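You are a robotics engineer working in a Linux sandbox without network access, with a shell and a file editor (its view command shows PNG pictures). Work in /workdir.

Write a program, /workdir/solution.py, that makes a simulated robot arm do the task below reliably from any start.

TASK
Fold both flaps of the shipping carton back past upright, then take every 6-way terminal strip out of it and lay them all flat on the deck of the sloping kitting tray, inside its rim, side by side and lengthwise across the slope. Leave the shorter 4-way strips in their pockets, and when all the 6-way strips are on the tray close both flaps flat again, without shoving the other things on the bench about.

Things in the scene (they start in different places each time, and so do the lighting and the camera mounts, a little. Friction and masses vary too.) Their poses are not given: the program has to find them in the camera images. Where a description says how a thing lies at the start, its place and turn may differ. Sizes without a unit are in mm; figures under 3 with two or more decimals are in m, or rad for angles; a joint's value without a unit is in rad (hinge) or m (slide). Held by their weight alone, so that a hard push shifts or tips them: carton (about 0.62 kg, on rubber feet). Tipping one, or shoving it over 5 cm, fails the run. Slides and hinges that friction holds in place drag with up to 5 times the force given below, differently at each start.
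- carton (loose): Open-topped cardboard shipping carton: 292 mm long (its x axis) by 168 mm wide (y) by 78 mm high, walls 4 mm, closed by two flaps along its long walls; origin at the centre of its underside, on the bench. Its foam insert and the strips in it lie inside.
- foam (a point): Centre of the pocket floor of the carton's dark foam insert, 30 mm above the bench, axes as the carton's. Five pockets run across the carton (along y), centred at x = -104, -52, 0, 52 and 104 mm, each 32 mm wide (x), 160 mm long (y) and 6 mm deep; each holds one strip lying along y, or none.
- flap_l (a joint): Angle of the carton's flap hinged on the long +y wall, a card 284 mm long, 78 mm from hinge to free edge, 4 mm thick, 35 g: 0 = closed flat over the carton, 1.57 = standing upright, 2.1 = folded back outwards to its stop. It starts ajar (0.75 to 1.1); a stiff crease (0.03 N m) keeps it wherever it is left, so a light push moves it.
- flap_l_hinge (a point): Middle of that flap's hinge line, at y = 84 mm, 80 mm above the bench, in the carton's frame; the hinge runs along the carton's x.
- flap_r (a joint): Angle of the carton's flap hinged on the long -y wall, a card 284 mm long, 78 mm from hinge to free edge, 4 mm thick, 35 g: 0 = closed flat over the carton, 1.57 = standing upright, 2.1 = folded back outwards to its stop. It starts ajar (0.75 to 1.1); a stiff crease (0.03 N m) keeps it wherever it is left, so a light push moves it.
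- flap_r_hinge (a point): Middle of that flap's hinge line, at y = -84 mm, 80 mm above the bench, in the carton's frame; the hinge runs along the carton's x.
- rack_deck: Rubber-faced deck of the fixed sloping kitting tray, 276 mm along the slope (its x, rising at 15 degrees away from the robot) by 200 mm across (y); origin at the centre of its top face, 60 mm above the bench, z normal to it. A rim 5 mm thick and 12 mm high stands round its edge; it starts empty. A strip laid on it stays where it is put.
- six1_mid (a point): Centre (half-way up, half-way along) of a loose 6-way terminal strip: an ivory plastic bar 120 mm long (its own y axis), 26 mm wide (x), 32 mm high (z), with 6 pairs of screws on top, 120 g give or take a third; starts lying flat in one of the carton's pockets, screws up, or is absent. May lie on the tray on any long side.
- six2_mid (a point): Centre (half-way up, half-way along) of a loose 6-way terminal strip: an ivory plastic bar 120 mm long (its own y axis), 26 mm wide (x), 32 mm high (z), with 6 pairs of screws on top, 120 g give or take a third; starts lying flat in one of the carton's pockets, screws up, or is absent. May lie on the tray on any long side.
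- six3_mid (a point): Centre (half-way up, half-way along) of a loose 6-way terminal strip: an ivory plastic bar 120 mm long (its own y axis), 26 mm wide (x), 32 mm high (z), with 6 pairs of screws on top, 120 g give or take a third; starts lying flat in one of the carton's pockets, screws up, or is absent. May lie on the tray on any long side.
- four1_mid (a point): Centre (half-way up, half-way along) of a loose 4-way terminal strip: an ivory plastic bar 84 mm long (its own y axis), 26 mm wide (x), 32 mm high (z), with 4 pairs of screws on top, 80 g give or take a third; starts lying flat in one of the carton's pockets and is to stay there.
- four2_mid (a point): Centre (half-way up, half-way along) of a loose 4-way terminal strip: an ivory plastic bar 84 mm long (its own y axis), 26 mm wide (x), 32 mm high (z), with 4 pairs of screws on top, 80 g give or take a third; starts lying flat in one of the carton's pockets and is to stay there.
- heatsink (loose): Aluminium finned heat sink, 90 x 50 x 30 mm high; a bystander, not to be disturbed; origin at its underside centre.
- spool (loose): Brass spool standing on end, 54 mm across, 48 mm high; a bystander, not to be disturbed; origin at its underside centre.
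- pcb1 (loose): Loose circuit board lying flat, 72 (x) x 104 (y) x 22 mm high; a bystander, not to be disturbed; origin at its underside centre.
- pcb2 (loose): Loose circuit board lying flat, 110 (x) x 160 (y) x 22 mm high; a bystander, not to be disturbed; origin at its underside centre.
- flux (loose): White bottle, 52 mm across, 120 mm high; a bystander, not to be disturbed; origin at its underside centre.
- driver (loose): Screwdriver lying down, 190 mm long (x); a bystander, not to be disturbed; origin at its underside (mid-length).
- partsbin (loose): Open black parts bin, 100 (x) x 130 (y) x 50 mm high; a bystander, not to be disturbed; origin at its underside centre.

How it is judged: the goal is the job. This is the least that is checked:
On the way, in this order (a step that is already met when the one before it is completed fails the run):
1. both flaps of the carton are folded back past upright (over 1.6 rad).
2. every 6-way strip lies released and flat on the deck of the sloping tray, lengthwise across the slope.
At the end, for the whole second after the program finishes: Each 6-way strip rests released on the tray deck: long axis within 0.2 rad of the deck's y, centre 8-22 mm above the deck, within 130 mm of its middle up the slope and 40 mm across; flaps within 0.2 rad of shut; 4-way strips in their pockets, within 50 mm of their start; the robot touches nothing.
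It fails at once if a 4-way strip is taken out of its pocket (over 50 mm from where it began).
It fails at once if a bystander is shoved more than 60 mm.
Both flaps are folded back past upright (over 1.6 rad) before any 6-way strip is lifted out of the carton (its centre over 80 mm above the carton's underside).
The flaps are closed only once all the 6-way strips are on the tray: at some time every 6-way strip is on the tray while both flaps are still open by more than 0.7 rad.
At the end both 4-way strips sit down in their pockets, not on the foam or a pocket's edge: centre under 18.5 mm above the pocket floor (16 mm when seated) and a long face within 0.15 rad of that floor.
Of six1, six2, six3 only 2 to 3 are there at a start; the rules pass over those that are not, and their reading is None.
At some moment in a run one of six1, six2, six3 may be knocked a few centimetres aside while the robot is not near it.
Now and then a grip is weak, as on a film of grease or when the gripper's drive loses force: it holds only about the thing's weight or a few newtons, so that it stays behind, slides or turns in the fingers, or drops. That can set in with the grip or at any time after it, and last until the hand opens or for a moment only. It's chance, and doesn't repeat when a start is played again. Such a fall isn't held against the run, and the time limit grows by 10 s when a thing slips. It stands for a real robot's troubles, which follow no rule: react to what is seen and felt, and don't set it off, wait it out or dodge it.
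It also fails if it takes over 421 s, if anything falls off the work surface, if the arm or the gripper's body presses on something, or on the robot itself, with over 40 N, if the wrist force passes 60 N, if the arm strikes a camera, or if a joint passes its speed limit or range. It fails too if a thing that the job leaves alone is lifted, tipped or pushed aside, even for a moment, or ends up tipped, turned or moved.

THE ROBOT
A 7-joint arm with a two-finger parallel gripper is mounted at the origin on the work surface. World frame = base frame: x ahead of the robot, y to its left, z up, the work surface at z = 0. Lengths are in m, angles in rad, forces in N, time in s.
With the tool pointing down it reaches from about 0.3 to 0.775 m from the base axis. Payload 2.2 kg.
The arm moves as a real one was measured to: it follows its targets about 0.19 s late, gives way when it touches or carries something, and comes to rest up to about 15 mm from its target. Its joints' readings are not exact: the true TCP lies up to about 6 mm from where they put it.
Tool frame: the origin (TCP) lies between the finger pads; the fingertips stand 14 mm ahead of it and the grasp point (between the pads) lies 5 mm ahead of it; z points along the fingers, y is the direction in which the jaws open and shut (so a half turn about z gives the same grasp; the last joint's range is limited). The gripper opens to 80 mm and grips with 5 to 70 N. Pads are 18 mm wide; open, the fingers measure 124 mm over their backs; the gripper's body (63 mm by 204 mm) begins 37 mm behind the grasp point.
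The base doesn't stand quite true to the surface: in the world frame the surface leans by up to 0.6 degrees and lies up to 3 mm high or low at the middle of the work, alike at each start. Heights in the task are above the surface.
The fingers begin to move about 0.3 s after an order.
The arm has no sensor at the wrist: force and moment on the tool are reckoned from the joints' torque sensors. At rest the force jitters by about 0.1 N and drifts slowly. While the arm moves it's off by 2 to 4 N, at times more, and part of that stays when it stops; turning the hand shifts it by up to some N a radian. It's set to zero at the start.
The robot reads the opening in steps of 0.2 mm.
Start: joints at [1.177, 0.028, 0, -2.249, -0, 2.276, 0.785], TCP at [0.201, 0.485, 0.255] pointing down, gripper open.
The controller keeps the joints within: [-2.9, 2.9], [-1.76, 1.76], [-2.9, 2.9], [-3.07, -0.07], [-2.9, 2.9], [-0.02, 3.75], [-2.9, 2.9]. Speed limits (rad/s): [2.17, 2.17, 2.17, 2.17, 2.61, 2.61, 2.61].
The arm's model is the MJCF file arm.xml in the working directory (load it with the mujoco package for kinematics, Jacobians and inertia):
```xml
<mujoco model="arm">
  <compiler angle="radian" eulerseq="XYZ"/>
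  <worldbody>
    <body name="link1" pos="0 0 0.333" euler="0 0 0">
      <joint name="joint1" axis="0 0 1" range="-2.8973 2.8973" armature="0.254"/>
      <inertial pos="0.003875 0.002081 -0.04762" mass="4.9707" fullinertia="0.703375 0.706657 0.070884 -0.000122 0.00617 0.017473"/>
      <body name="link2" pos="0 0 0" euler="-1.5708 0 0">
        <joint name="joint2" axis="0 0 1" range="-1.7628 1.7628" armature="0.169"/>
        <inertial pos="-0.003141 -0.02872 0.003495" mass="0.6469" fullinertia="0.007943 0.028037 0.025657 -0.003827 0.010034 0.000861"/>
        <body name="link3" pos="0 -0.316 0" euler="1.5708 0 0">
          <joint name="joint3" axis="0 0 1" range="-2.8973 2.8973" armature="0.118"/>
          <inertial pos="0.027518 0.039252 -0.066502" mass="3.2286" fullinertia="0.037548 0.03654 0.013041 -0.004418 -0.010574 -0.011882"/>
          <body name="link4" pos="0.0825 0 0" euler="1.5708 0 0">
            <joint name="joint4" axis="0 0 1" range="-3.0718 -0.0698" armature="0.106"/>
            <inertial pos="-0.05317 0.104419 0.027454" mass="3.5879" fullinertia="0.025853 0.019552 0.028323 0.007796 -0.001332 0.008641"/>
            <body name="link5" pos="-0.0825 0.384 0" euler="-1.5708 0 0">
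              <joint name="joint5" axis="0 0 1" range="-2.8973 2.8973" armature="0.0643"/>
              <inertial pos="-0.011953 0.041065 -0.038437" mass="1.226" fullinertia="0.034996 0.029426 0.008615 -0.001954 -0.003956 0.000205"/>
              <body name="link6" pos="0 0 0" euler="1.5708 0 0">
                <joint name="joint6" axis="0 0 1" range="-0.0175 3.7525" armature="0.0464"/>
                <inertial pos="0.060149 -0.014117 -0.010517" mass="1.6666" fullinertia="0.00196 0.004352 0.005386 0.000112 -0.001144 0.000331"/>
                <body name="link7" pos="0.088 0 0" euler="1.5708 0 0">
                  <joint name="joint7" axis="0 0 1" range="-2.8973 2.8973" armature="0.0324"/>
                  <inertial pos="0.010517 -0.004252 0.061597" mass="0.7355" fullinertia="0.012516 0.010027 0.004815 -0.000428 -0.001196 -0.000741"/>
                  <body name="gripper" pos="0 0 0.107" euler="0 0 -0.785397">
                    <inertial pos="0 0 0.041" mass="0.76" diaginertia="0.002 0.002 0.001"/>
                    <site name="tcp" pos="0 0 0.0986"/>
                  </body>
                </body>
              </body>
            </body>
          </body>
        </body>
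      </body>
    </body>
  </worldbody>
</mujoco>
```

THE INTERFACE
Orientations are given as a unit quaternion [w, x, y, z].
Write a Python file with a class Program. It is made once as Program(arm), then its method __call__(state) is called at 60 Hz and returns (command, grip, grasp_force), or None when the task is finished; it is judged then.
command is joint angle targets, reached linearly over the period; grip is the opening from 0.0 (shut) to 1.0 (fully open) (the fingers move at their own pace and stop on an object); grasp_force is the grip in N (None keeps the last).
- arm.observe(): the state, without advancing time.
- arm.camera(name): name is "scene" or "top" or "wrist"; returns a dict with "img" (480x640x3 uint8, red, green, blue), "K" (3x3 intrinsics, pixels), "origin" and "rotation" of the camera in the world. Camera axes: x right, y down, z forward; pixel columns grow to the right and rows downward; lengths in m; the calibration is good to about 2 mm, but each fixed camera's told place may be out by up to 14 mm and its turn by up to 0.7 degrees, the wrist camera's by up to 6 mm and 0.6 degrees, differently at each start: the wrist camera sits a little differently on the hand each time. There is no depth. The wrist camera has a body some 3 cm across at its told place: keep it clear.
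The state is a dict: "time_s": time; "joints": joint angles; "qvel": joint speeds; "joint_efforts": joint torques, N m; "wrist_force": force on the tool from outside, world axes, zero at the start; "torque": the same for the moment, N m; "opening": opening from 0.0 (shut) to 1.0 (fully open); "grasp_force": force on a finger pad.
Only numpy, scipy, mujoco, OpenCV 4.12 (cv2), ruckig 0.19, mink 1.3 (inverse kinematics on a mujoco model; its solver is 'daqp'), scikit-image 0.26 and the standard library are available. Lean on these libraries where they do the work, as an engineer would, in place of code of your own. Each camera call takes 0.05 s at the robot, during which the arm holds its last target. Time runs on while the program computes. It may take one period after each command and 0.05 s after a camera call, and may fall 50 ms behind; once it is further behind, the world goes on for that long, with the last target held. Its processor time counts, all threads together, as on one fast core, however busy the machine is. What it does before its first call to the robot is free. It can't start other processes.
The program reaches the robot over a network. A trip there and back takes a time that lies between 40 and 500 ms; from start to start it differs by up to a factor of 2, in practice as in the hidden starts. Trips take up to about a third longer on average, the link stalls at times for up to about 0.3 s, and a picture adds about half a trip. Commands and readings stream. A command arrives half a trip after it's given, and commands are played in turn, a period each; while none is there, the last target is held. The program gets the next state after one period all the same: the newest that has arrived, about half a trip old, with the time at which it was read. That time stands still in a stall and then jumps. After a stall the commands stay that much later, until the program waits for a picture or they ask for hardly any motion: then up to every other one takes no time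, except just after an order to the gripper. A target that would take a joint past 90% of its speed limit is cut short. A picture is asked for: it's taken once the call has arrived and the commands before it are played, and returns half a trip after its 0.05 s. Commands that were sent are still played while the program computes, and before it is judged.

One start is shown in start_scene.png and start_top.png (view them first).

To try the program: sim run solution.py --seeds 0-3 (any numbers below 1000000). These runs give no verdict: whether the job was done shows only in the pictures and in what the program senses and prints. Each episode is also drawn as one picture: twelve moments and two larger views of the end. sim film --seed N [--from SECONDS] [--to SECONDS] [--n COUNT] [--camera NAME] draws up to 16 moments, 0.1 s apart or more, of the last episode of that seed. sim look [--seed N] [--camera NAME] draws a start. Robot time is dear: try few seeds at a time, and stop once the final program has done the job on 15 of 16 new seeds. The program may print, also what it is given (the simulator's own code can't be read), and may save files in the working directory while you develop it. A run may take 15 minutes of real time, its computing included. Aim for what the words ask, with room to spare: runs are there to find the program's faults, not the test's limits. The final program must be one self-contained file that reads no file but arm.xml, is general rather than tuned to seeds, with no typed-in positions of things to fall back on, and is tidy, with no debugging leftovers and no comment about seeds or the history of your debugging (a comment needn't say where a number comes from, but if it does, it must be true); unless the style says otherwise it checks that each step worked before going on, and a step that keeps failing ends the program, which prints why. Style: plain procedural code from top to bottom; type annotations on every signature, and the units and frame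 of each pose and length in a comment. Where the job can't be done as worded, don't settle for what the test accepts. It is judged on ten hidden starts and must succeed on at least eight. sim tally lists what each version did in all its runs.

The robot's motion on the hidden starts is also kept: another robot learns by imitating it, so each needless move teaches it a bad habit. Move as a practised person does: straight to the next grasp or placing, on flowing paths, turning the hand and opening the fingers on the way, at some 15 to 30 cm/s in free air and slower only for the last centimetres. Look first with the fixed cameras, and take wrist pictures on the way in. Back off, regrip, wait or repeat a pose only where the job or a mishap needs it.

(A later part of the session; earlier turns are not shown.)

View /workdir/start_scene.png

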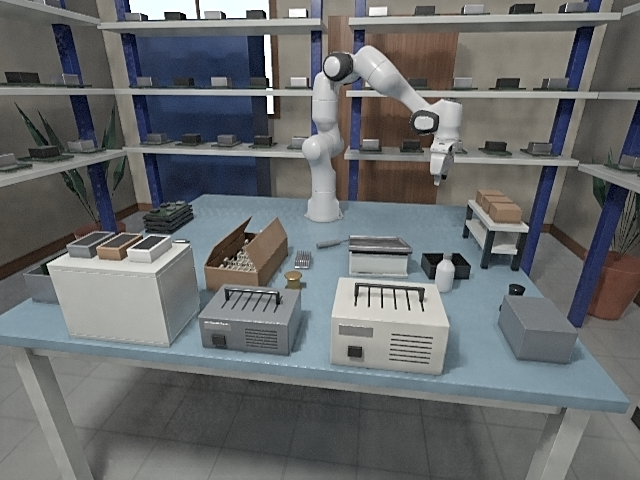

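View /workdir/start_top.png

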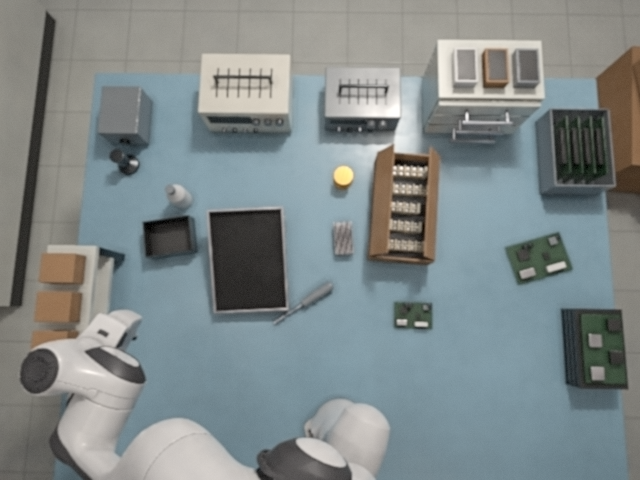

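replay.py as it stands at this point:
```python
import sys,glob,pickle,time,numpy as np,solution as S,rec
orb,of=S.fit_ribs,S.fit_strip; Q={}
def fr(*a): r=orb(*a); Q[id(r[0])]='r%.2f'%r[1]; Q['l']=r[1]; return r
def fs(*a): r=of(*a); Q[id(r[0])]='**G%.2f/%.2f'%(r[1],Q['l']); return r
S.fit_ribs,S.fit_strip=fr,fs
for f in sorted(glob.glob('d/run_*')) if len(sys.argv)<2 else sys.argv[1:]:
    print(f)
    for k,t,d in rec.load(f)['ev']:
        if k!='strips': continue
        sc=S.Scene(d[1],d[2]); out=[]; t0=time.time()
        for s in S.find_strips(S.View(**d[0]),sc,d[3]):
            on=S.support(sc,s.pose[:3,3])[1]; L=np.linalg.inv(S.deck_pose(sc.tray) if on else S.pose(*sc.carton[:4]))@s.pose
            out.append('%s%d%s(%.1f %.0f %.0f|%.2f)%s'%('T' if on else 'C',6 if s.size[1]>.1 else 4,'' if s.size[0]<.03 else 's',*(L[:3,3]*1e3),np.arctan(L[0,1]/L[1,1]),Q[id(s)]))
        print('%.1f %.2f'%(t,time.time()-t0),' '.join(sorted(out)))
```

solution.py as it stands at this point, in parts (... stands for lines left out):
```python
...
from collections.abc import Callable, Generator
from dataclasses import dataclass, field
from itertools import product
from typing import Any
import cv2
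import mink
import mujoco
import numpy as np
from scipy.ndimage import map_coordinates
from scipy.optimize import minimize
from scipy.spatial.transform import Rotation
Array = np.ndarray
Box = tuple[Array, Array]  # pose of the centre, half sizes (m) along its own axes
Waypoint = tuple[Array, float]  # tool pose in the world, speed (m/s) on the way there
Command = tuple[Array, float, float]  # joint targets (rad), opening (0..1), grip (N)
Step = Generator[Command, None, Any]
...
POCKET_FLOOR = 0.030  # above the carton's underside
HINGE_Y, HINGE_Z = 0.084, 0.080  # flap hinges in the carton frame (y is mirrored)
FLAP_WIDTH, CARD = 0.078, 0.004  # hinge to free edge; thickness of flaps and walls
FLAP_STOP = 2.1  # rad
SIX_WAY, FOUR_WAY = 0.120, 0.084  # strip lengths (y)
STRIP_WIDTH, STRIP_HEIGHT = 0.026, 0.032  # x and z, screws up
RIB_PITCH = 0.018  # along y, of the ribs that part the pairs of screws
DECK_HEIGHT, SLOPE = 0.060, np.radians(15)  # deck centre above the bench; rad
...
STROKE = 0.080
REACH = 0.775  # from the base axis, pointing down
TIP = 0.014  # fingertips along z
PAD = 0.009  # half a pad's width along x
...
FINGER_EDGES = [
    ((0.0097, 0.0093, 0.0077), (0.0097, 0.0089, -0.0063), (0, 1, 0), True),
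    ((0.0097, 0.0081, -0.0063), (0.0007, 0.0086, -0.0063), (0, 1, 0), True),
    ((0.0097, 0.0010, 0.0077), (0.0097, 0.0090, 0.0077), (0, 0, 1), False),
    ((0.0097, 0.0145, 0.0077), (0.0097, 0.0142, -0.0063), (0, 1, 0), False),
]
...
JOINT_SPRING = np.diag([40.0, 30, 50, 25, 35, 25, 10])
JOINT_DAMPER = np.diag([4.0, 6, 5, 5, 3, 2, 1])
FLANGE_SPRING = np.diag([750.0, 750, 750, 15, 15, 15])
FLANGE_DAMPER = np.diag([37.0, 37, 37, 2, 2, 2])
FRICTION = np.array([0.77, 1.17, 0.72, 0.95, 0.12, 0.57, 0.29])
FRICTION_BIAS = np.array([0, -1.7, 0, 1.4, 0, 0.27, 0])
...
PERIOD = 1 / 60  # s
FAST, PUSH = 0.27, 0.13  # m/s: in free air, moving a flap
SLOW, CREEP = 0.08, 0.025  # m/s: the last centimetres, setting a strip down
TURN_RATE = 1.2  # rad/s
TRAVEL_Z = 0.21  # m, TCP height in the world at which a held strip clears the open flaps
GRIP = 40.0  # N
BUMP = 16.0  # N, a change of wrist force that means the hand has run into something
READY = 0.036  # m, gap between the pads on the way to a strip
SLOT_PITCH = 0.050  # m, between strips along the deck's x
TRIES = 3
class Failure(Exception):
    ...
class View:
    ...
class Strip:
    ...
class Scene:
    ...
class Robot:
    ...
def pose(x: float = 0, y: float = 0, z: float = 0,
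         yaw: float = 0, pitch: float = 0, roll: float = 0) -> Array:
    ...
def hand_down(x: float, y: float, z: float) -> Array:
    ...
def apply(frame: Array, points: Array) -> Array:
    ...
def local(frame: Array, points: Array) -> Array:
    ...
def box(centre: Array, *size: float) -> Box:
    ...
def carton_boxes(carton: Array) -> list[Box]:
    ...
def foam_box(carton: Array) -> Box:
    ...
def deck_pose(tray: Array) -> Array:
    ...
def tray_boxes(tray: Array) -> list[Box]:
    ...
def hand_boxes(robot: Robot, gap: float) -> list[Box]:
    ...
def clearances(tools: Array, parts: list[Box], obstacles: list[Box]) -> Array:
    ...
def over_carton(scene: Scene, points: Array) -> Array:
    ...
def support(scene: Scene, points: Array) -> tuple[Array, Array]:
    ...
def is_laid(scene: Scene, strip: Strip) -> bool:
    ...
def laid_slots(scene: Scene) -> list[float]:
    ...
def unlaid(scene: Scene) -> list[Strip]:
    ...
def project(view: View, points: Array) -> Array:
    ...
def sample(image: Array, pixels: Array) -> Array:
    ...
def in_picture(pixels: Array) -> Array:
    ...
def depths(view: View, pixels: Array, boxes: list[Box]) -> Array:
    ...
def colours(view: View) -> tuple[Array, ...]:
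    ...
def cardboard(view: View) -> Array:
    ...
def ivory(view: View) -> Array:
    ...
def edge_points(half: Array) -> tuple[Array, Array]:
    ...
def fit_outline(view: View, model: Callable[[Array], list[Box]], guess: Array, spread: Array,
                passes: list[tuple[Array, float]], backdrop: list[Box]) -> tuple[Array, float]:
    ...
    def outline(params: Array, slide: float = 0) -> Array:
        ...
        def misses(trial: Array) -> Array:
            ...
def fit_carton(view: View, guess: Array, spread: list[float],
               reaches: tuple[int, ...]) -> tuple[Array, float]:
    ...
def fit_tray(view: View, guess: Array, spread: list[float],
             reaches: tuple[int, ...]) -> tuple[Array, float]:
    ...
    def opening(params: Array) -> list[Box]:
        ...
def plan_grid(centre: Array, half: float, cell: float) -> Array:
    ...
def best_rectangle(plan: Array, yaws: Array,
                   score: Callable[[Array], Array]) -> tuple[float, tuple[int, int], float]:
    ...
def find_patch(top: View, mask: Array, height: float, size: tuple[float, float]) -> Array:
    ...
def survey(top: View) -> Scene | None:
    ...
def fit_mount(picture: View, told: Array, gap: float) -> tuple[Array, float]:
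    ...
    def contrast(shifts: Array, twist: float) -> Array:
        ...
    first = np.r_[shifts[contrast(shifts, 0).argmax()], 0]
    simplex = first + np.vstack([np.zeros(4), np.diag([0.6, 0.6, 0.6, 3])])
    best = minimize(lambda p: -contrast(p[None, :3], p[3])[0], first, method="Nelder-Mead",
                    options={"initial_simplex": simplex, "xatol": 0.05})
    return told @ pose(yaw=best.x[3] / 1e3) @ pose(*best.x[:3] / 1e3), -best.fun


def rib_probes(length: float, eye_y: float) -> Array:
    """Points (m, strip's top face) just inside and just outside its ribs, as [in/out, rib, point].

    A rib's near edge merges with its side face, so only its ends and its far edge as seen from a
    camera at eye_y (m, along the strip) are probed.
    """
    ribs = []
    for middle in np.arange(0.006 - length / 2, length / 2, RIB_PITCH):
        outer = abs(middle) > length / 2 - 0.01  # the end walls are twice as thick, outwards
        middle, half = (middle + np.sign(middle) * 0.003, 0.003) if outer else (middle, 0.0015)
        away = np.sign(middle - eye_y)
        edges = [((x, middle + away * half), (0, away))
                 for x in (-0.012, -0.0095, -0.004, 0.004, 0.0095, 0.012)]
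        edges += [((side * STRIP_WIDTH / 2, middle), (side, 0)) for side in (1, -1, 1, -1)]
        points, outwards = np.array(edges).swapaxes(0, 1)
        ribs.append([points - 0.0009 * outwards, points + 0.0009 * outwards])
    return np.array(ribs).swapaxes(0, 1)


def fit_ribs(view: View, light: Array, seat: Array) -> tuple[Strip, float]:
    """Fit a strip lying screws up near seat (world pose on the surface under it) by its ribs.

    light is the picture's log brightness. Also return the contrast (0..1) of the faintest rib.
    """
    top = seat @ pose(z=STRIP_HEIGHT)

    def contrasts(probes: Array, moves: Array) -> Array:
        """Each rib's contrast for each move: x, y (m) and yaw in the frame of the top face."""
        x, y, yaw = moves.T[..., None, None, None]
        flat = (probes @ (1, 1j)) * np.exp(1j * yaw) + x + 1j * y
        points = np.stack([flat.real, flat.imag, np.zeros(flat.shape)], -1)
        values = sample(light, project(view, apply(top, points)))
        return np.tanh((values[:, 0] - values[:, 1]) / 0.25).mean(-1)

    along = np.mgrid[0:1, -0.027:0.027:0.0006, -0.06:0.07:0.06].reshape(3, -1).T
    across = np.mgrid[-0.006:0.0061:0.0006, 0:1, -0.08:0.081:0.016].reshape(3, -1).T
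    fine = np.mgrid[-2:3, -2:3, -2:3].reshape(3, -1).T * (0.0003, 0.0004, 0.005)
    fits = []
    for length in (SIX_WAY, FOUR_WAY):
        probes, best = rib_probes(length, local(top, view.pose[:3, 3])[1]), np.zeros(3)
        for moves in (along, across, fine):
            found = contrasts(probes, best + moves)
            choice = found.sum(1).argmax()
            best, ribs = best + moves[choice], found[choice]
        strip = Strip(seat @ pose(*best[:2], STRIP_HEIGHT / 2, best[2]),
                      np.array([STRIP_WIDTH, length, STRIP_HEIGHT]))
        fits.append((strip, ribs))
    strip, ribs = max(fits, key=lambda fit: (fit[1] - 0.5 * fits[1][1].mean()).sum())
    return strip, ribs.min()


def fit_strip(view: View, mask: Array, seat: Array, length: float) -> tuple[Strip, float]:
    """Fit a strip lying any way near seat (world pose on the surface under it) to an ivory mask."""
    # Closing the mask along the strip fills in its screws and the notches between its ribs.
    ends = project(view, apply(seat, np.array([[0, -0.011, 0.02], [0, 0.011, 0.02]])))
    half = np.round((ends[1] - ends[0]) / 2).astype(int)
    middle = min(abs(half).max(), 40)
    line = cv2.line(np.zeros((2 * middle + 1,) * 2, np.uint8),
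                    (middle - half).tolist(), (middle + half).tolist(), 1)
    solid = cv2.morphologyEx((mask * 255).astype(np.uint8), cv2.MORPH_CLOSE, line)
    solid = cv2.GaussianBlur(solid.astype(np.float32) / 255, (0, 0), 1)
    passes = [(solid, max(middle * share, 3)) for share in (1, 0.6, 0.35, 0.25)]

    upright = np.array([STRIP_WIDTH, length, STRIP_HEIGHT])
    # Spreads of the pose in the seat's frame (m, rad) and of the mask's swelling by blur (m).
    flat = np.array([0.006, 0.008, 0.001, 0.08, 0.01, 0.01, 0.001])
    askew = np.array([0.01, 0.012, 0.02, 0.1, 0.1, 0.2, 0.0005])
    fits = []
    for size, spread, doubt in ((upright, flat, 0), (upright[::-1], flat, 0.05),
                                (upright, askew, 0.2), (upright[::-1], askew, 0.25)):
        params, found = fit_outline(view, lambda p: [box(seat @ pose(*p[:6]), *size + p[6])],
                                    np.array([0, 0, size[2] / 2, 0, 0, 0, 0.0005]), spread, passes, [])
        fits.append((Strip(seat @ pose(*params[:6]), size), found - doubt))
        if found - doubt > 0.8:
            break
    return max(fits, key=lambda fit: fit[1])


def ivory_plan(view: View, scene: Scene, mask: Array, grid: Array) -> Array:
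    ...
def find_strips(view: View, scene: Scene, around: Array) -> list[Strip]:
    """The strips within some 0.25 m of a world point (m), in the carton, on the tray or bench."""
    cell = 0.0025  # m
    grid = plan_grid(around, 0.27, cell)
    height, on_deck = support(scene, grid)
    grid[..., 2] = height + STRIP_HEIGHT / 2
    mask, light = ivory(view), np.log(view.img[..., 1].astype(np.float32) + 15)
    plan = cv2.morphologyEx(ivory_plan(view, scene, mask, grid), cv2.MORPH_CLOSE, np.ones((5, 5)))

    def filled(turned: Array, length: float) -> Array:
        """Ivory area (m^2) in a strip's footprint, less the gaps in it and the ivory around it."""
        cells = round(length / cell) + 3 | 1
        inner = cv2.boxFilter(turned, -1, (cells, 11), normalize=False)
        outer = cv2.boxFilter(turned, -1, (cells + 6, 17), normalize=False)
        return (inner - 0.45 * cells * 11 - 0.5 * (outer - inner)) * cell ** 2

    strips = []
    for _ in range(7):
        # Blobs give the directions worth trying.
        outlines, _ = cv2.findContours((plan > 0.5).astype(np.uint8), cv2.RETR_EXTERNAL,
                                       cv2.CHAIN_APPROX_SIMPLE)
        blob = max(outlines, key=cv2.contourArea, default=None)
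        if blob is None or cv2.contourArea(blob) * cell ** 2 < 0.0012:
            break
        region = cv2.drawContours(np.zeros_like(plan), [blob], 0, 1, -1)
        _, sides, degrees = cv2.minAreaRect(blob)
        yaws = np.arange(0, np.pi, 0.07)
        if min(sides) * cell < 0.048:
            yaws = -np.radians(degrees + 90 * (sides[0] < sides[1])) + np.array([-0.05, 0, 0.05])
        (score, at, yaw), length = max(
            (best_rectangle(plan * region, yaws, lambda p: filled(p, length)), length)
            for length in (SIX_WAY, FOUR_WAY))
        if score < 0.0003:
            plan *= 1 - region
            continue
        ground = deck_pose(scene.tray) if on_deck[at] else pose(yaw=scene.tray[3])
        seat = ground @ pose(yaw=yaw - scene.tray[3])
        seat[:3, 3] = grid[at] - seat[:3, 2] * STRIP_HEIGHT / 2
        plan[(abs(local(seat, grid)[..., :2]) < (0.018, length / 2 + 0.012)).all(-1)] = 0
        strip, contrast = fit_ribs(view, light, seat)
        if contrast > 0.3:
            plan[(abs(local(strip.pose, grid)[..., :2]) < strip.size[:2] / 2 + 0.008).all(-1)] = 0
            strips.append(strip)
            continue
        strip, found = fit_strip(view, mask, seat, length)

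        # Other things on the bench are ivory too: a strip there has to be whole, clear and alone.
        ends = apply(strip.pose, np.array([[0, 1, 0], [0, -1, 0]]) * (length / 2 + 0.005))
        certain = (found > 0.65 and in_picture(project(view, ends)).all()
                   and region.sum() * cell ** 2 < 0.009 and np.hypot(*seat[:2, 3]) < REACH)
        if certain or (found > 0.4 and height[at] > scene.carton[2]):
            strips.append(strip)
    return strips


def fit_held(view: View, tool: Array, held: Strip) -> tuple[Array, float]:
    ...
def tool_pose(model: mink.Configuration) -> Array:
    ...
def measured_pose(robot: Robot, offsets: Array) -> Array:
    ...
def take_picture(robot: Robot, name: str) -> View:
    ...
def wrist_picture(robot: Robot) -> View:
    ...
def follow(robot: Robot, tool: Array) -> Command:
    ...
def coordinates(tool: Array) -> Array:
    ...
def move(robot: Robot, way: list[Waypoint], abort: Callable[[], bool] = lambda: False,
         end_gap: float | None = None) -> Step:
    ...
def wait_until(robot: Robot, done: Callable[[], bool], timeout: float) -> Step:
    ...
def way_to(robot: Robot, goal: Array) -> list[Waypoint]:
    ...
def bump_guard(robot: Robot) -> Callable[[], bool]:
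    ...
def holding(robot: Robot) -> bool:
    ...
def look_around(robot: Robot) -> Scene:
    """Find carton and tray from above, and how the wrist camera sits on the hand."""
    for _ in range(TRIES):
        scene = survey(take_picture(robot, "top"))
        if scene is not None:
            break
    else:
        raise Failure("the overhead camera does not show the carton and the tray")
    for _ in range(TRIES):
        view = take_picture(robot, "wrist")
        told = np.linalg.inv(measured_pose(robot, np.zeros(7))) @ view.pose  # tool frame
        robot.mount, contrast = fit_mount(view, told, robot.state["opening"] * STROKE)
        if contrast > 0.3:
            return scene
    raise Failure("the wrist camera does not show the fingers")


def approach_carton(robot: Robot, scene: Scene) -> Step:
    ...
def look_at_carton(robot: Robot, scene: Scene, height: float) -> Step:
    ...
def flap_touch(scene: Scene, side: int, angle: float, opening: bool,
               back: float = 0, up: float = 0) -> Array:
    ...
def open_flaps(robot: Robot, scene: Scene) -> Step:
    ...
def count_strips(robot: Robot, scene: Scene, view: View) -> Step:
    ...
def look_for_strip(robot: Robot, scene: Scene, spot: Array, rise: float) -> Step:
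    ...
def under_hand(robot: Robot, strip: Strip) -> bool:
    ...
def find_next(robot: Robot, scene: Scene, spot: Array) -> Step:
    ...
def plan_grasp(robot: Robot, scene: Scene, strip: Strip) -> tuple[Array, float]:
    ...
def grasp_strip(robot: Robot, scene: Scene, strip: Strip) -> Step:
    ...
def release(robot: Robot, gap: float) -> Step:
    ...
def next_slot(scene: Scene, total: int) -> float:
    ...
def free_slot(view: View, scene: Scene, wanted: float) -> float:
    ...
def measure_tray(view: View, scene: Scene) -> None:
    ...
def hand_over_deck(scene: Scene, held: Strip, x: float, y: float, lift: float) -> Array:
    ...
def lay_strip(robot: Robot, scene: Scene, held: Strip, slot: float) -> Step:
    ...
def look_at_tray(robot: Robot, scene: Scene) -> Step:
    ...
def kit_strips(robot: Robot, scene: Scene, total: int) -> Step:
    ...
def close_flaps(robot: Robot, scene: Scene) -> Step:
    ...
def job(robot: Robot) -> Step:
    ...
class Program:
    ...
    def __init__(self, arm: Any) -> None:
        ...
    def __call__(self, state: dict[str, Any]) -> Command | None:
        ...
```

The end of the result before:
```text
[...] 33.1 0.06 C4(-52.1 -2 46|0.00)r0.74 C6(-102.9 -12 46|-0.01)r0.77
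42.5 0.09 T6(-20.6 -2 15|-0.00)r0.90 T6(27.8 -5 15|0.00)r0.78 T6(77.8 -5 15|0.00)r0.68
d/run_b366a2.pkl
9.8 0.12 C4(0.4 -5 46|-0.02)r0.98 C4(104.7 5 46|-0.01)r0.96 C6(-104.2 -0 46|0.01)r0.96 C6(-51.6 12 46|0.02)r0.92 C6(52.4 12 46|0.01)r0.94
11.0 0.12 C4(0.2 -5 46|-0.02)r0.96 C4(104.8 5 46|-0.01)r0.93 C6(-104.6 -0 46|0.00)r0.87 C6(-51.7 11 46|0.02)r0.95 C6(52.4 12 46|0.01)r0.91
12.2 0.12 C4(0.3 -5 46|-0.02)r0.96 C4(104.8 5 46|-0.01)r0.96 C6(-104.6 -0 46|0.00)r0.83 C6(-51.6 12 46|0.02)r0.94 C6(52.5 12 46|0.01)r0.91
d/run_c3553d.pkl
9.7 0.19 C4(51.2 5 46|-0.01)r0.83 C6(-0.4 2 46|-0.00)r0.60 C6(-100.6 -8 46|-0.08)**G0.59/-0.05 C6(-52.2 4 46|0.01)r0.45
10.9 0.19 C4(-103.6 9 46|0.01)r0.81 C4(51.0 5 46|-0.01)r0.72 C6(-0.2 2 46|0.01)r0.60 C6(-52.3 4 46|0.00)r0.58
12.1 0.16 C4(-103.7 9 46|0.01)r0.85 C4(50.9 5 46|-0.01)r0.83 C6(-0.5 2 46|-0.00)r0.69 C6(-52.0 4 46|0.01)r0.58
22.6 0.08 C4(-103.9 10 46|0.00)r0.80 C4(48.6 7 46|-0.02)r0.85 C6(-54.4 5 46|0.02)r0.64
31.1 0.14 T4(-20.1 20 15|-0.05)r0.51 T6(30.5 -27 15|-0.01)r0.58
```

```bash
cd /workdir; python - <<'E'
import numpy as np,cv2,solution as S,rec
out=[]
for f,i in (('c3553d',-1),('c3553d',0),('8f98ec',0)):
    d=[e for e in rec.load(f)['ev'] if e[0]=='strips'][i][2]; im=d[0]['img'][70:340,90:410]
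    out.append(np.vstack([cv2.resize(x,None,fx=2,fy=2,interpolation=cv2.INTER_CUBIC) for x in (im,im[...,[2,2,2]])]))
cv2.imwrite('m.png',np.hstack(out)[...,::-1])
E
```

View /workdir/m.png

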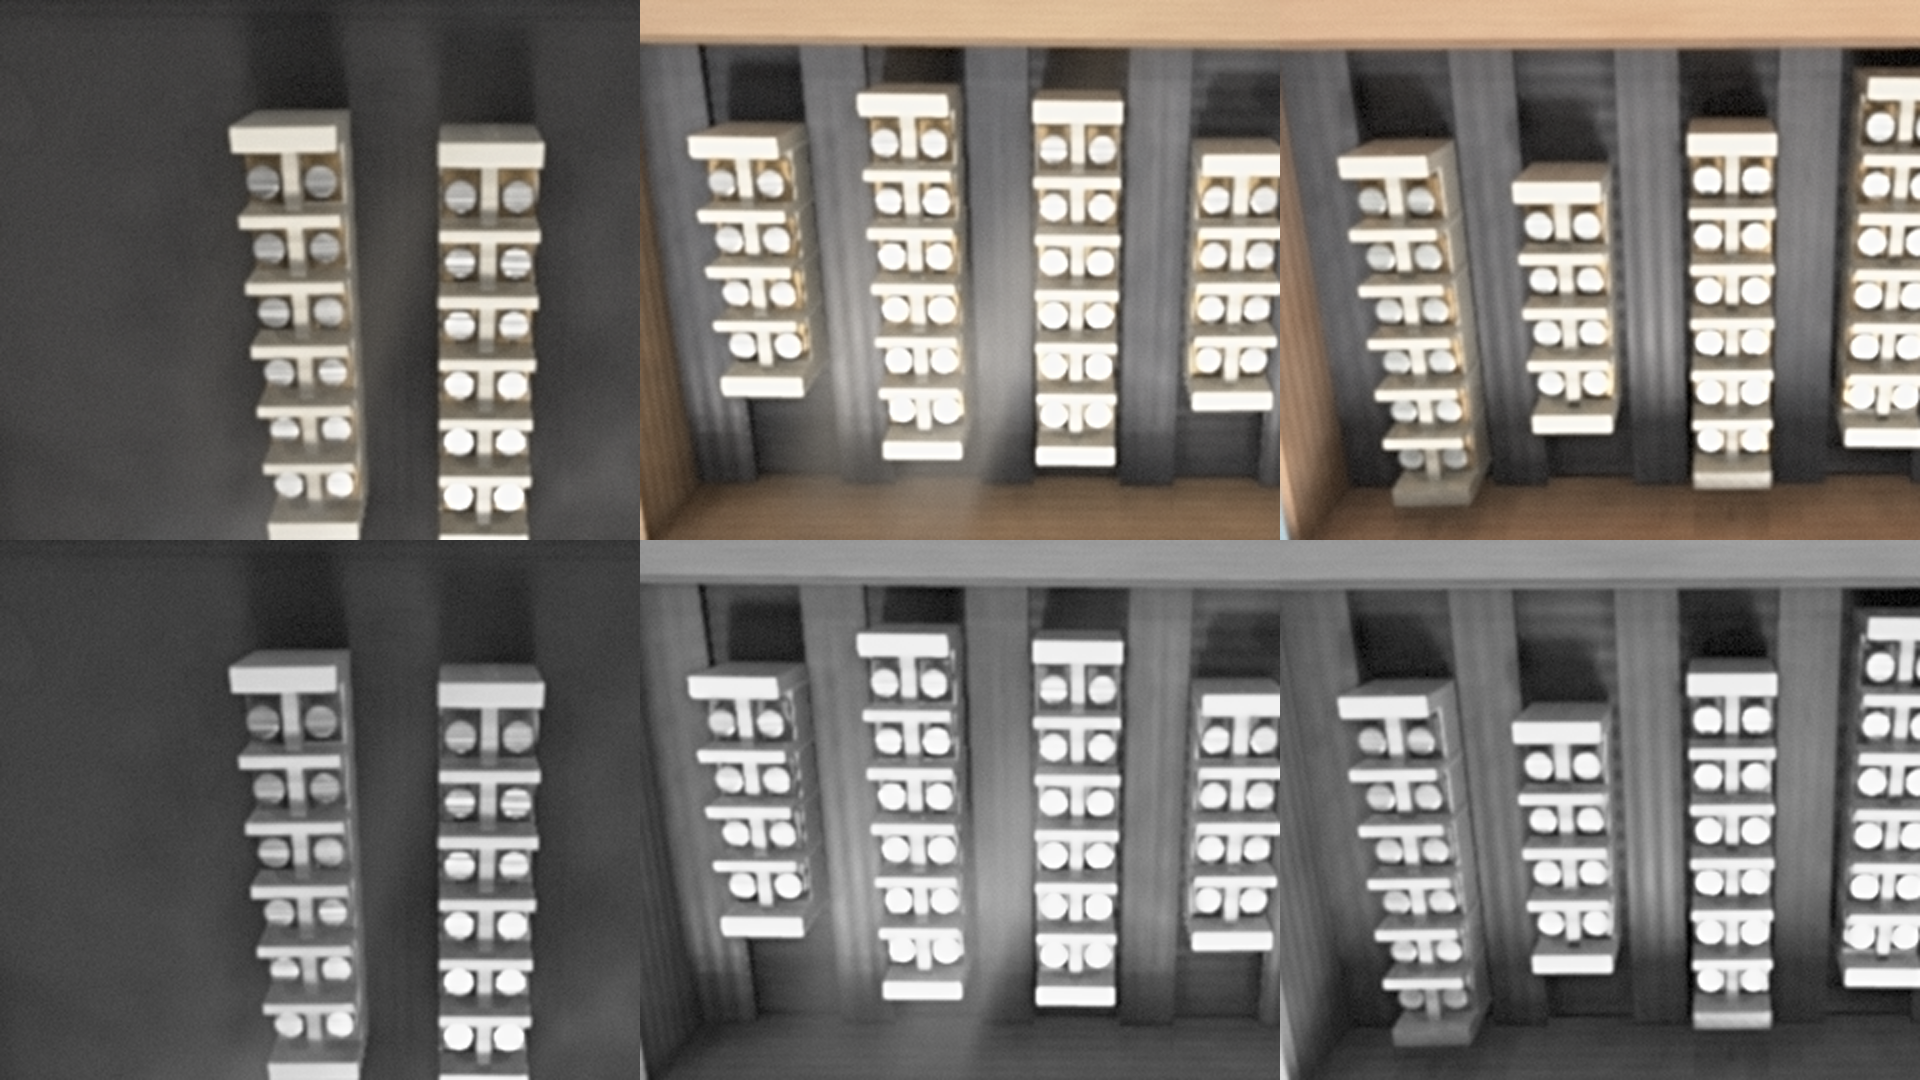

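```bash
cd /workdir; python - <<'E'
s=open('solution.py').read()
a=s.index("def rib_probes"); b=s.index("def fit_ribs")
s=s[:a]+'''def rib_probes(length: float) -> Array:
    """Points (m, strip's top face) just inside and just outside its ribs, as [in/out, rib, point]."""
    ribs = []
    for middle in np.arange(0.006 - length / 2, length / 2, RIB_PITCH):
        outer = abs(middle) > length / 2 - 0.01  # the end walls are twice as thick, outwards
        middle, half = (middle + np.sign(middle) * 0.003, 0.003) if outer else (middle, 0.0015)
        edges = [((x, middle + side * half), (0, side))
                 for x, side in product((-0.0115, -0.004, 0.004, 0.0115), (1, -1))]
        edges += [((side * STRIP_WIDTH / 2, middle), (side, 0)) for side in (1, -1, 1, -1)]
        points, outwards = np.array(edges).swapaxes(0, 1)
        ribs.append([points - 0.001 * outwards, points + 0.001 * outwards])
    return np.array(ribs).swapaxes(0, 1)


'''+s[b:]
a=s.index("    top = seat @ pose(z=STRIP_HEIGHT)\n"); b=s.index("def fit_strip")
s=s[:a]+'''    cell = 0.0004  # m, of a patch laid over the strip's top face
    x, y = np.mgrid[-100:100, -280:280] * cell
    patch = sample(light, project(view, apply(seat, np.stack([x, y, x * 0 + STRIP_HEIGHT], -1))))

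    def contrasts(probes: Array, moves: Array) -> Array:
        """Each rib's contrast for each move: x, y (m) and yaw in the seat's frame."""
        across, along, yaw = moves.T[..., None, None, None]
        at = ((probes @ (1, 1j)) * np.exp(1j * yaw) + across + 1j * along) / cell + 100.5 + 280.5j
        values = patch[at.real.astype(int), at.imag.astype(int)]
        return np.tanh((values[:, 0] - values[:, 1]) / 0.25).mean(-1)

    coarse = np.mgrid[-2:3, -28:29, -3:4].reshape(3, -1).T * (0.0025, 0.001, 0.045)
    fine = np.mgrid[-4:5, -2:3, -3:4].reshape(3, -1).T * (0.0005, 0.0004, 0.012)
    fits = []
    for length in (SIX_WAY, FOUR_WAY):
        probes, best = rib_probes(length), np.zeros(3)
        for moves in (coarse, fine, fine / 2):
            found = contrasts(probes, best + moves)
            choice = found.sum(1).argmax()
            best, ribs = best + moves[choice], found[choice]
        strip = Strip(seat @ pose(*best[:2], STRIP_HEIGHT / 2, best[2]),
                      np.array([STRIP_WIDTH, length, STRIP_HEIGHT]))
        fits.append((strip, ribs))
    # The long strip wins if its two extra ribs are nearly half as clear as the rest.
    strip, ribs = max(fits, key=lambda fit: (fit[1] - 0.4 * fits[1][1].mean()).sum())
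    return strip, ribs.mean()


'''+s[b:]
s=s.replace("the contrast (0..1) of the faintest rib","the ribs' mean contrast (0..1)").replace("view.img[..., 1].astype(np.float32) + 15","view.img[..., 2].astype(np.float32) + 15").replace("if contrast > 0.3:\n            plan","if contrast > 0.45:\n            plan")
open('solution.py','w').write(s)
open('sol_dbg.py','w').write(s.replace("    return strip, ribs.mean()","    strip.m=(fits[0][1].sum()-fits[1][1].sum())/2/fits[1][1].mean()\n    return strip, ribs.mean()"))
E
sed -i "s/solution as S,rec/sol_dbg as S,rec/; s/'r%.2f'%r\[1\]/'r%.2f,%.1f'%(r[1],r[0].m)/" replay.py; OMP_NUM_THREADS=1 python replay.py
```

```text
d/run_23418181.pkl
10.1 0.18 C4(-103.1 4 46|-0.00)r0.93,-0.2 C4(0.5 4 46|-0.02)r0.92,-0.2 C6(104.7 -7 46|-0.01)r0.91,1.4 C6(51.8 9 46|-0.01)r0.91,1.5
21.4 0.08 C4(-0.7 4 46|-0.00)r0.95,-0.1 C6(103.8 -7 46|0.01)r0.92,1.2
30.7 0.08 T6(-40.9 -0 15|0.00)r0.92,1.5 T6(9.5 3 15|0.00)r0.91,1.2
d/run_23432492.pkl
8.5 0.17 C4(103.8 -0 46|0.00)r0.96,-0.3 C4(52.6 4 46|0.00)r0.97,-0.2 C6(-103.7 10 46|0.00)r0.96,1.3 C6(-51.6 11 46|-0.00)r0.98,1.6 C6(0.9 -8 46|-0.01)r0.98,1.3
19.3 0.20 C4(105.5 -0 46|-0.00)r0.87,-0.1 C4(53.4 4 46|-0.00)r0.95,-0.3 C6(-103.5 9 46|0.00)r0.99,1.4 C6(-51.1 11 46|-0.01)r0.99,1.3
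23.6 0.21 C4(105.1 -0 46|0.00)r0.89,-0.3 C4(53.3 4 46|-0.01)r0.96,-0.3 C6(-103.8 10 46|0.00)r0.99,1.5 C6(-49.4 12 46|-0.00)r0.98,1.5
34.6 0.18 C4(105.6 -0 46|0.00)r0.90,-0.1 C4(53.6 3 46|0.00)r0.95,-0.3 C6(-103.8 9 46|-0.00)r0.99,1.3
43.9 0.12 T6(-18.0 1 15|0.00)r0.98,1.2 T6(-68.6 1 15|-0.00)r0.97,1.4 T6(35.3 6 15|-0.00)r0.96,1.3
d/run_23609462.pkl
8.9 0.14 C4(-51.4 8 46|-0.02)r0.98,-0.1 C4(50.8 -8 46|0.01)r0.94,-0.2 C6(-0.7 8 46|0.02)r0.97,1.4 C6(-104.9 -11 46|0.02)r0.94,1.3
18.9 0.11 C4(-51.2 8 46|-0.02)r0.96,-0.1 C4(51.7 -8 46|-0.00)r0.80,-0.5 C6(-105.1 -11 46|0.02)r0.99,1.2
27.5 0.08 T6(-43.1 0 15|0.00)r0.92,1.2 T6(3.7 25 15|0.02)r0.97,1.3
d/run_23621180.pkl
9.6 0.17 C4(-103.9 -5 46|0.03)r0.88,-0.2 C4(-52.0 0 46|0.00)r0.87,-0.4 C6(0.9 3 46|0.01)r0.92,1.2 C6(104.0 -1 46|-0.02)r0.91,1.4 C6(51.5 3 46|0.02)r0.92,1.2
20.3 0.23 C4(-103.7 -4 46|0.03)r0.75,-0.5 C4(-51.6 1 46|0.00)r0.89,-0.2 C6(104.6 -0 46|-0.03)r0.94,1.2 C6(51.1 3 46|0.01)r0.93,1.2
31.1 0.09 C4(-54.4 1 46|0.07)r0.61,-0.2 C6(103.8 -1 46|-0.02)r0.93,1.4
40.3 0.12 T6(-16.6 2 15|-0.03)r0.98,1.2 T6(-66.7 3 15|-0.01)r0.92,1.3 T6(35.2 1 15|-0.02)r0.99,1.3
d/run_23628676.pkl
8.6 0.18 C4(103.0 -3 46|-0.01)r0.96,-0.2 C4(50.9 -3 46|0.02)r0.95,-0.2 C6(-104.2 -7 46|0.01)r0.90,1.1 C6(-52.9 7 46|-0.02)r0.98,1.3 C6(0.3 2 46|0.01)r0.98,1.2
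13.5 0.19 C4(102.8 -2 46|-0.01)r0.92,-0.3 C4(51.0 -3 46|0.02)r0.97,-0.2 C6(-0.9 3 46|0.02)r0.98,1.2 C6(-104.0 -6 46|0.02)r0.89,1.1 C6(-52.5 8 46|-0.02)r0.98,1.3
24.0 0.15 C4(102.8 -3 46|-0.02)r0.91,-0.3 C4(50.8 -4 46|0.02)r0.96,-0.2 C6(-103.9 -7 46|0.02)r0.89,1.2 C6(-50.8 20 46|-0.02)r0.99,1.4
34.4 0.12 C4(102.6 -3 46|-0.01)r0.90,-0.3 C4(50.9 -3 46|0.02)r0.95,-0.2 C6(-103.9 -7 46|0.02)r0.88,1.1
43.5 0.12 T6(-20.1 -0 15|0.03)r0.97,1.1 T6(-70.2 2 15|-0.01)r0.92,1.1 T6(33.9 5 15|-0.00)r0.96,1.3
d/run_6b85ad.pkl
7.9 0.16 C4(-52.8 -9 46|0.01)r0.96,-0.1 C4(103.9 -6 46|-0.02)r0.92,-0.3 C6(-0.3 7 46|-0.01)r0.97,1.2 C6(-103.9 -3 46|-0.02)r0.91,1.2
19.4 0.09 C4(-52.6 -9 46|0.01)r0.98,-0.3 C6(-103.7 -3 46|-0.02)r0.97,1.1
23.4 0.09 C4(-52.3 -9 46|0.01)r0.97,-0.2 C6(-102.0 -3 46|-0.01)r0.97,1.2
32.9 0.09 T6(40.2 9 15|0.00)r0.96,1.3 T6(91.0 3 15|0.02)r0.93,1.5
d/run_8f98ec.pkl
10.1 0.19 C4(-52.1 -2 46|0.00)r0.94,-0.3 C4(104.8 4 46|0.02)r0.93,-0.2 C6(-103.3 -12 46|-0.00)r0.88,1.3 C6(1.1 -6 46|0.01)r0.94,1.3 C6(53.2 10 46|0.02)r0.95,1.5
21.7 0.24 C4(-53.1 -3 46|0.01)r0.92,-0.2 C4(104.5 3 46|0.02)r0.96,-0.0 C6(-104.2 -13 46|0.00)r0.76,1.1 C6(52.2 10 46|0.00)r0.96,1.4
33.1 0.09 C4(-52.4 -2 46|-0.00)r0.96,-0.1 C6(-102.8 -12 46|-0.00)r0.95,1.2
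42.5 0.12 T6(-20.7 -1 15|0.00)r0.96,1.4 T6(27.5 -5 15|0.00)r0.99,1.2 T6(77.7 -5 15|0.01)r0.96,1.1
d/run_b366a2.pkl
9.8 0.21 C4(0.1 -4 46|-0.02)r0.88,-0.2 C4(104.7 6 46|-0.02)r0.92,-0.1 C6(-104.3 0 46|0.00)r0.90,1.5 C6(-51.7 12 46|0.02)r0.92,1.5 C6(52.8 13 46|0.01)r0.91,1.5
11.0 0.20 C4(0.5 -4 46|-0.01)r0.91,-0.1 C4(104.7 5 46|-0.01)r0.91,-0.2 C6(-104.6 0 46|0.01)r0.92,1.5 C6(-51.7 12 46|0.02)r0.92,1.4 C6(52.8 12 46|0.01)r0.92,1.6
12.2 0.18 C4(0.1 -4 46|-0.01)r0.92,-0.2 C4(105.0 5 46|-0.01)r0.93,-0.1 C6(-104.6 0 46|0.01)r0.93,1.6 C6(-51.7 12 46|0.02)r0.93,1.8 C6(52.6 12 46|0.01)r0.92,1.5
d/run_c3553d.pkl
9.7 0.24 C4(-103.6 10 46|0.02)r0.92,-0.5 C4(50.8 6 46|-0.01)r0.96,-0.3 C6(-0.3 3 46|-0.01)r0.90,1.3 C6(-52.1 5 46|0.01)r0.88,1.5
10.9 0.26 C4(-103.6 10 46|0.01)r0.94,-0.1 C4(51.0 6 46|-0.01)r0.93,-0.2 C6(-0.3 3 46|-0.00)r0.90,1.3 C6(-52.2 4 46|0.00)r0.91,1.4
12.1 0.22 C4(-103.5 10 46|0.01)r0.95,-0.2 C4(50.9 6 46|-0.02)r0.96,-0.2 C6(-0.1 3 46|-0.00)r0.91,1.4 C6(-52.2 5 46|0.01)r0.92,1.4
22.6 0.11 C4(-104.1 10 46|-0.00)r0.97,-0.2 C4(48.1 7 46|-0.02)r0.95,0.1 C6(-54.8 6 46|0.01)r0.95,1.6
31.1 0.12 T6(-20.1 2 15|-0.02)r0.97,1.3 T6(30.8 -1 15|-0.00)r0.98,1.2
```

```bash
cd /workdir; python - <<'E'
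s=open('solution.py').read()
s=s.replace("fit[1] - 0.4 * fits[1][1].mean()","fit[1] - 0.6 * fits[1][1].mean()").replace("are nearly half as clear as the rest","are over half as clear as the rest").replace("if contrast > 0.45:\n            plan","if contrast > 0.62:\n            plan")
a=s.index("        # Other things on the bench are ivory"); b=s.index("    return strips\n")
s=s[:a]+'''        # Other things on the bench are ivory too: a strip there has to fit well and lie alone.
        ends = apply(strip.pose, np.array([[0, 1, 0], [0, -1, 0]]) * (length / 2 + 0.005))
        alone = region.sum() * cell ** 2 < 0.009 and np.hypot(*seat[:2, 3]) < REACH
        needed = 0.4 if height[at] > scene.carton[2] else 0.55 if alone else np.inf
        if found > needed and in_picture(project(view, ends)).all():
            strips.append(strip)
'''+s[b:]
open('solution.py','w').write(s)
E
cat > inj.py <<'E'
_I={'n':0,'t':0,'f':None}
_ls=lay_strip
def lay_strip(robot,scene,held,slot):
    _I['n']+=1; _I['f']=None
    if _I['n'] in DROPS:
        _I['f']=DROPS[_I['n']]; _I['a']=robot.tool[1,3]; _I['b']=scene.tray[1]
    r=yield from _ls(robot,scene,held,slot); _I['f']=None
    return r
def INJECT(robot,c):
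    f=_I['f']
    if f is not None and ((f>0 and (robot.tool[1,3]-_I['a'])/(_I['b']-_I['a'])>f) or (f<0 and robot.tool[2,3]>-f)):
        _I['f']=None; _I['t']=7; print('%.1f INJECT'%_t(),f,robot.tool[:3,3])
    if _I['t']>0: _I['t']-=1; return c[0],.45,c[2]
    return c
E
(cat solution.py hook.py inj.py; echo "DROPS={1:.3,3:.7,5:-.07}") > devi.py;  sim run devi.py --seeds 13-15 > o.txt; grep -vE "wait| tray \[| carton \[" o.txt
```

```text
seed 13: ran (111.81 s, 2.7 s of it while the program computed)
  peaks (forces smoothed over 0.04 s; joint_speed as a share of its limit): {'wrist_N': 32.35, 'joint_speed': 0.86}
  printed:
    rec bab058
    10.7 C4(105 -11 46|-0.01 0.00) C4(53 12 46|-0.03 0.00) C6(-0 8 46|0.00 0.00) C6(-103 -5 46|0.02 0.00) C6(-52 8 46|0.02 0.00)
       grasp tip [ 0. -0. -5.] axis [ 0.     0.1   -0.995] gap 0.036
    14.5 INJECT 0.3 [ 0.509 -0.137  0.205]
    15.2   WEAK 0.010002097551478073
    15.8   move ok=False dF 6.5
    the strip slipped out of the fingers; going back for it
    17.2 C6(-28 227 16|-1.11 0.00)
    19.0 C6(-29 226 8|-1.14 -0.03)
       grasp tip [  0. -33.  -5.] axis [ 0.     0.343 -0.939] gap 0.036
    25.9   move ok=True dF 8.8
       held turn 0.00
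       slot -0.055 wanted -0.055
    31.2 
    32.8 
    34.5 T6(-53 -5 15|-0.02 -0.00)
    36.5 
    38.7 C4(105 -11 46|-0.01 0.00) C4(52 12 46|-0.02 0.00) C6(-103 -5 46|0.01 0.00) C6(-52 8 46|0.02 0.00)
    40.6 C4(104 -11 46|-0.02 0.00) C4(52 12 46|-0.03 0.00) C6(-103 -4 46|0.00 0.00) C6(-52 8 46|0.01 0.00)
       grasp tip [ 0.  0. -5.] axis [ 0.     0.1   -0.995] gap 0.034
    44.9 INJECT 0.7 [0.539 0.052 0.219]
    45.7   WEAK 0.1598652871325612
    the strip slipped out of the fingers; going back for it
    47.8 T6(-73 -29 15|0.43 0.00) T6s(-92 2 12|0.43 0.00)
    49.2 T6(-95 2 15|0.43 0.00) T6s(-74 -30 12|0.43 0.00)
       grasp tip [ 1. -0. -8.] axis [ 0. -0. -1.] gap 0.04
    52.2   move ok=False dF 72.0
    the strip slipped out of the fingers; going back for it
    53.8 T6s(-73 -29 12|0.43 -0.00) T6s(-93 4 12|0.42 -0.00)
       grasp tip [ 0.  0. -1.] axis [-0.  0. -1.] gap 0.042
    56.0 INJECT -0.07 [0.504 0.176 0.07 ]
    56.7   move ok=False dF 77.0
    the strip slipped out of the fingers; going back for it
    58.3 T6s(-73 -28 12|0.42 -0.00) T6s(-94 4 12|0.42 0.00)
       grasp tip [-0.  0. -1.] axis [-0.  0. -1.] gap 0.042
    no firm hold on the strip; trying again
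    64.0   move ok=True dF 16.9
    64.8 T6s(-74 -26 12|0.34 -0.00)
       grasp tip [-0.  0. -8.] axis [-0.  0. -1.] gap 0.042
    67.7   move ok=False dF 80.1
    the strip slipped out of the fingers; going back for it
    69.2 T6s(-72 -29 12|0.20 -0.00)
       grasp tip [-0.  0. -8.] axis [-0.  0. -1.] gap 0.042
    72.1   move ok=False dF 52.2
    the strip slipped out of the fingers; going back for it
    73.5 T6s(-66 -28 12|0.20 0.00)
       grasp tip [ 0.  0. -8.] axis [ 0.  0. -1.] gap 0.042
    77.4   move ok=True dF 13.3
       held turn 0.15
       slot -0.005 wanted -0.005
    82.6 
    84.1 
    85.9 T6(-115 7 15|0.01 -0.00) T6s(-25 18 12|0.11 -0.00)
    88.0 
    90.3 C4(105 -10 46|-0.01 0.00) C4(53 12 46|-0.02 0.00) C6(-103 -4 46|0.01 0.00)
    92.0 C4(55 11 46|-0.07 0.00) C6(-103 -6 46|0.01 0.00)
       grasp tip [ 0. -0.  2.] axis [ 0. -0. -1.] gap 0.034
       held turn 0.15
       slot 0.045 wanted 0.045
    101.8 T6(-121 8 8|-0.01 0.02) T6(-26 20 16|0.10 -0.00) T6(47 -4 15|0.01 -0.00)
    108.0   move ok=True dF 8.7
    done: 3 strips are on the tray and the carton is closed
    offsets [ 0.017 -0.004  0.027]
seed 14: ran (92.4 s, 2.99 s of it while the program computed)
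  peaks (forces smoothed over 0.04 s; joint_speed as a share of its limit): {'wrist_N': 12.11, 'joint_speed': 0.78}
  printed:
    rec adfaef
    10.0 C4(103 -8 46|-0.01 0.00) C4(53 2 46|0.02 0.00) C6(-103 6 46|-0.01 0.00) C6(-51 -2 46|0.01 0.00) C6(1 12 46|0.01 0.00)
       grasp tip [-0. -0. -5.] axis [-0.    -0.1   -0.995] gap 0.036
    13.7 INJECT 0.3 [ 0.476 -0.13   0.203]
    14.3   WEAK 16.278917491436005
    14.9   move ok=False dF 5.3
    the strip slipped out of the fingers; going back for it
    16.1 
    17.7 
    19.1 C6(9 137 16|0.72 -0.00)
    21.0 C6(14 143 16|0.70 -0.00)
       grasp tip [ -0. -33.  -5.] axis [-0.     0.296 -0.955] gap 0.036
       held turn 0.00
       slot -0.070 wanted -0.070
    28.4   move ok=False dF 41.5
    31.1 
    32.6 T4s(-73 -16 12|0.02 -0.00)
    34.1 
    36.2 T6(-70 2 16|0.01 0.00)
    39.5 C4(104 -8 46|-0.00 0.00) C4(53 1 46|0.02 0.00) C6(-104 6 46|-0.01 0.00) C6(-51 -2 46|0.01 0.00)
    41.1 C4(104 -8 46|0.00 0.00) C4(54 1 46|0.01 0.00) C6(-104 6 46|-0.00 0.00) C6(-51 -3 46|0.01 0.00)
       grasp tip [-0.  0. -5.] axis [-0.  0. -1.] gap 0.036
    45.4 INJECT 0.7 [0.534 0.065 0.216]
    46.0   WEAK 0.0
    the strip slipped out of the fingers; going back for it
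    48.0 T6(-12 -61 13|1.19 -0.07) T6(-73 1 16|0.06 0.00)
       grasp tip [-0. -0.  2.] axis [ 0. -0. -1.] gap 0.036
    52.8   move ok=True dF 9.0
       held turn 0.00
       slot -0.020 wanted -0.020
    57.4 
    59.0 
    60.4 
    62.5 T6(-114 33 15|-0.01 0.00) T6(-15 6 16|-0.03 0.00)
    65.8 C4(103 -8 46|-0.00 0.00) C4(53 1 46|0.01 0.00) C6(-104 6 46|-0.01 0.00)
    67.5 C4(54 2 46|0.01 0.00) C6(-103 6 46|-0.00 0.00)
       grasp tip [-0.  7.  2.] axis [-0.  0. -1.] gap 0.034
    69.7 INJECT -0.07 [ 0.34  -0.297  0.07 ]
    70.3   WEAK 0.0
    70.8   move ok=False dF 6.2
    the strip slipped out of the fingers; going back for it
    72.2 C4(53 2 46|0.02 0.00) C6(-103 5 46|-0.00 0.00)
       grasp tip [-0.  0.  2.] axis [-0.    -0.1   -0.995] gap 0.034
       held turn 0.15
       slot 0.034 wanted 0.030
    79.8   move ok=False dF 29.6
    82.0 T6(-115 32 15|-0.00 -0.00) T6(33 -2 15|0.02 0.00) T6s(-16 3 12|-0.01 -0.00)
    done: 3 strips are on the tray and the carton is closed
    offsets [0.029 0.001 0.004]
seed 15: ran (98.87 s, 2.56 s of it while the program computed)
  peaks (forces smoothed over 0.04 s; joint_speed as a share of its limit): {'wrist_N': 25.95, 'joint_speed': 0.87}
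  printed:
    rec 18b24f
    9.0 C4(-1 1 46|0.02 0.00) C4(104 -3 46|-0.01 0.00) C6(-103 7 46|0.00 0.00) C6(-51 -12 46|-0.01 0.00) C6(53 -1 46|0.01 0.00)
       grasp tip [ 0. -0. -5.] axis [ 0. -0. -1.] gap 0.034
    12.7 INJECT 0.3 [0.53  0.051 0.208]
    13.3   WEAK 2.686200477182865
    13.9   move ok=False dF 5.2
    the strip slipped out of the fingers; going back for it
    15.2 
    16.7 
    18.3 
    20.2 C6(-79 -208 -5|0.69 0.04)
    21.8 C6(-69 -205 7|0.69 -0.09)
       grasp tip [ -0. -33.  -5.] axis [ 0.     0.343 -0.939] gap 0.036
    24.8   move ok=False dF 46.8
    the strip slipped out of the fingers; going back for it
    26.9 C6(-59 -204 10|0.63 -0.06)
       grasp tip [ -0. -33.  -5.] axis [ 0.     0.343 -0.939] gap 0.036
    31.2 INJECT 0.7 [ 0.426 -0.207  0.215]
    31.9   WEAK 13.16918790154432
    31.9   move ok=True dF 10.8
    the strip slipped out of the fingers; going back for it
    33.9 T6(-103 21 15|0.22 0.00)
    35.4 T6s(-104 24 12|0.22 0.00)
       grasp tip [-0. -0. -1.] axis [-0.  0. -1.] gap 0.042
       held turn 0.00
       slot -0.010 wanted -0.010
    43.8 
    45.3 T6s(14 -20 12|0.00 -0.00)
    46.8 T6s(14 -16 12|0.01 0.00)
    48.8 
    50.5 C4(-1 1 46|0.01 0.00) C4(105 -3 46|-0.00 0.00) C6(-103 7 46|0.00 0.00) C6(-51 -11 46|-0.00 0.00)
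    52.1 C4(-1 0 46|0.00 0.00) C4(106 -4 46|-0.02 0.00) C6(-103 6 46|0.00 0.00) C6(-51 -12 46|-0.01 0.00)
       grasp tip [ 0.  -0.  -1.5] axis [ 0. -0. -1.] gap 0.036
    54.5 INJECT -0.07 [0.45  0.197 0.071]
    55.2   WEAK 1.2911717779934406
    55.8   move ok=False dF 5.7
    the strip slipped out of the fingers; going back for it
    57.3 C4(-1 1 46|0.01 0.00) C4(105 -3 46|-0.01 0.00) C6(-103 7 46|0.01 0.00) C6(-49 -12 46|0.00 0.00)
       grasp tip [ 0.   0.  -1.5] axis [ 0. -0. -1.] gap 0.034
    62.3   move ok=True dF 8.4
       held turn 0.00
       slot 0.052 wanted 0.040
    64.5   move ok=False dF 20.5
    66.8 
    68.3 T6s(12 -21 12|0.01 0.00)
    70.0 T6(53 -1 15|-0.00 -0.00) T6s(12 -18 13|0.01 -0.00)
    72.1 
    73.8 C4(-1 1 46|-0.00 0.00) C4(105 -3 46|-0.01 0.00) C6(-103 7 46|0.01 0.00)
    75.7 C4(-0 0 46|0.00 0.00) C6(-103 6 46|0.01 0.00)
       grasp tip [ 1. -0.  2.] axis [ 0. -0. -1.] gap 0.036
    78.0   WEAK 12.808008939027786
    78.8   move ok=False dF 7.5
    the strip slipped out of the fingers; going back for it
    79.8 C4(0 -0 46|0.01 0.00) C6(-102 6 46|0.01 0.00)
       grasp tip [ 1. -0.  2.] axis [ 0. -0. -1.] gap 0.036
    84.7   move ok=True dF 8.9
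       held turn 0.15
       slot -0.060 wanted -0.060
    89.2 T6(-58 -2 15|0.00 0.00) T6(53 1 15|-0.01 -0.00) T6s(12 -16 12|0.01 0.00)
    done: 3 strips are on the tray and the carton is closed
    offsets [0.026 0.008 0.009]
seed 13 drawn, picture: /workdir/pics/film_38_13.png
seed 14 drawn, picture: /workdir/pics/film_38_14.png
seed 15 drawn, picture: /workdir/pics/film_38_15.png
3 run
```

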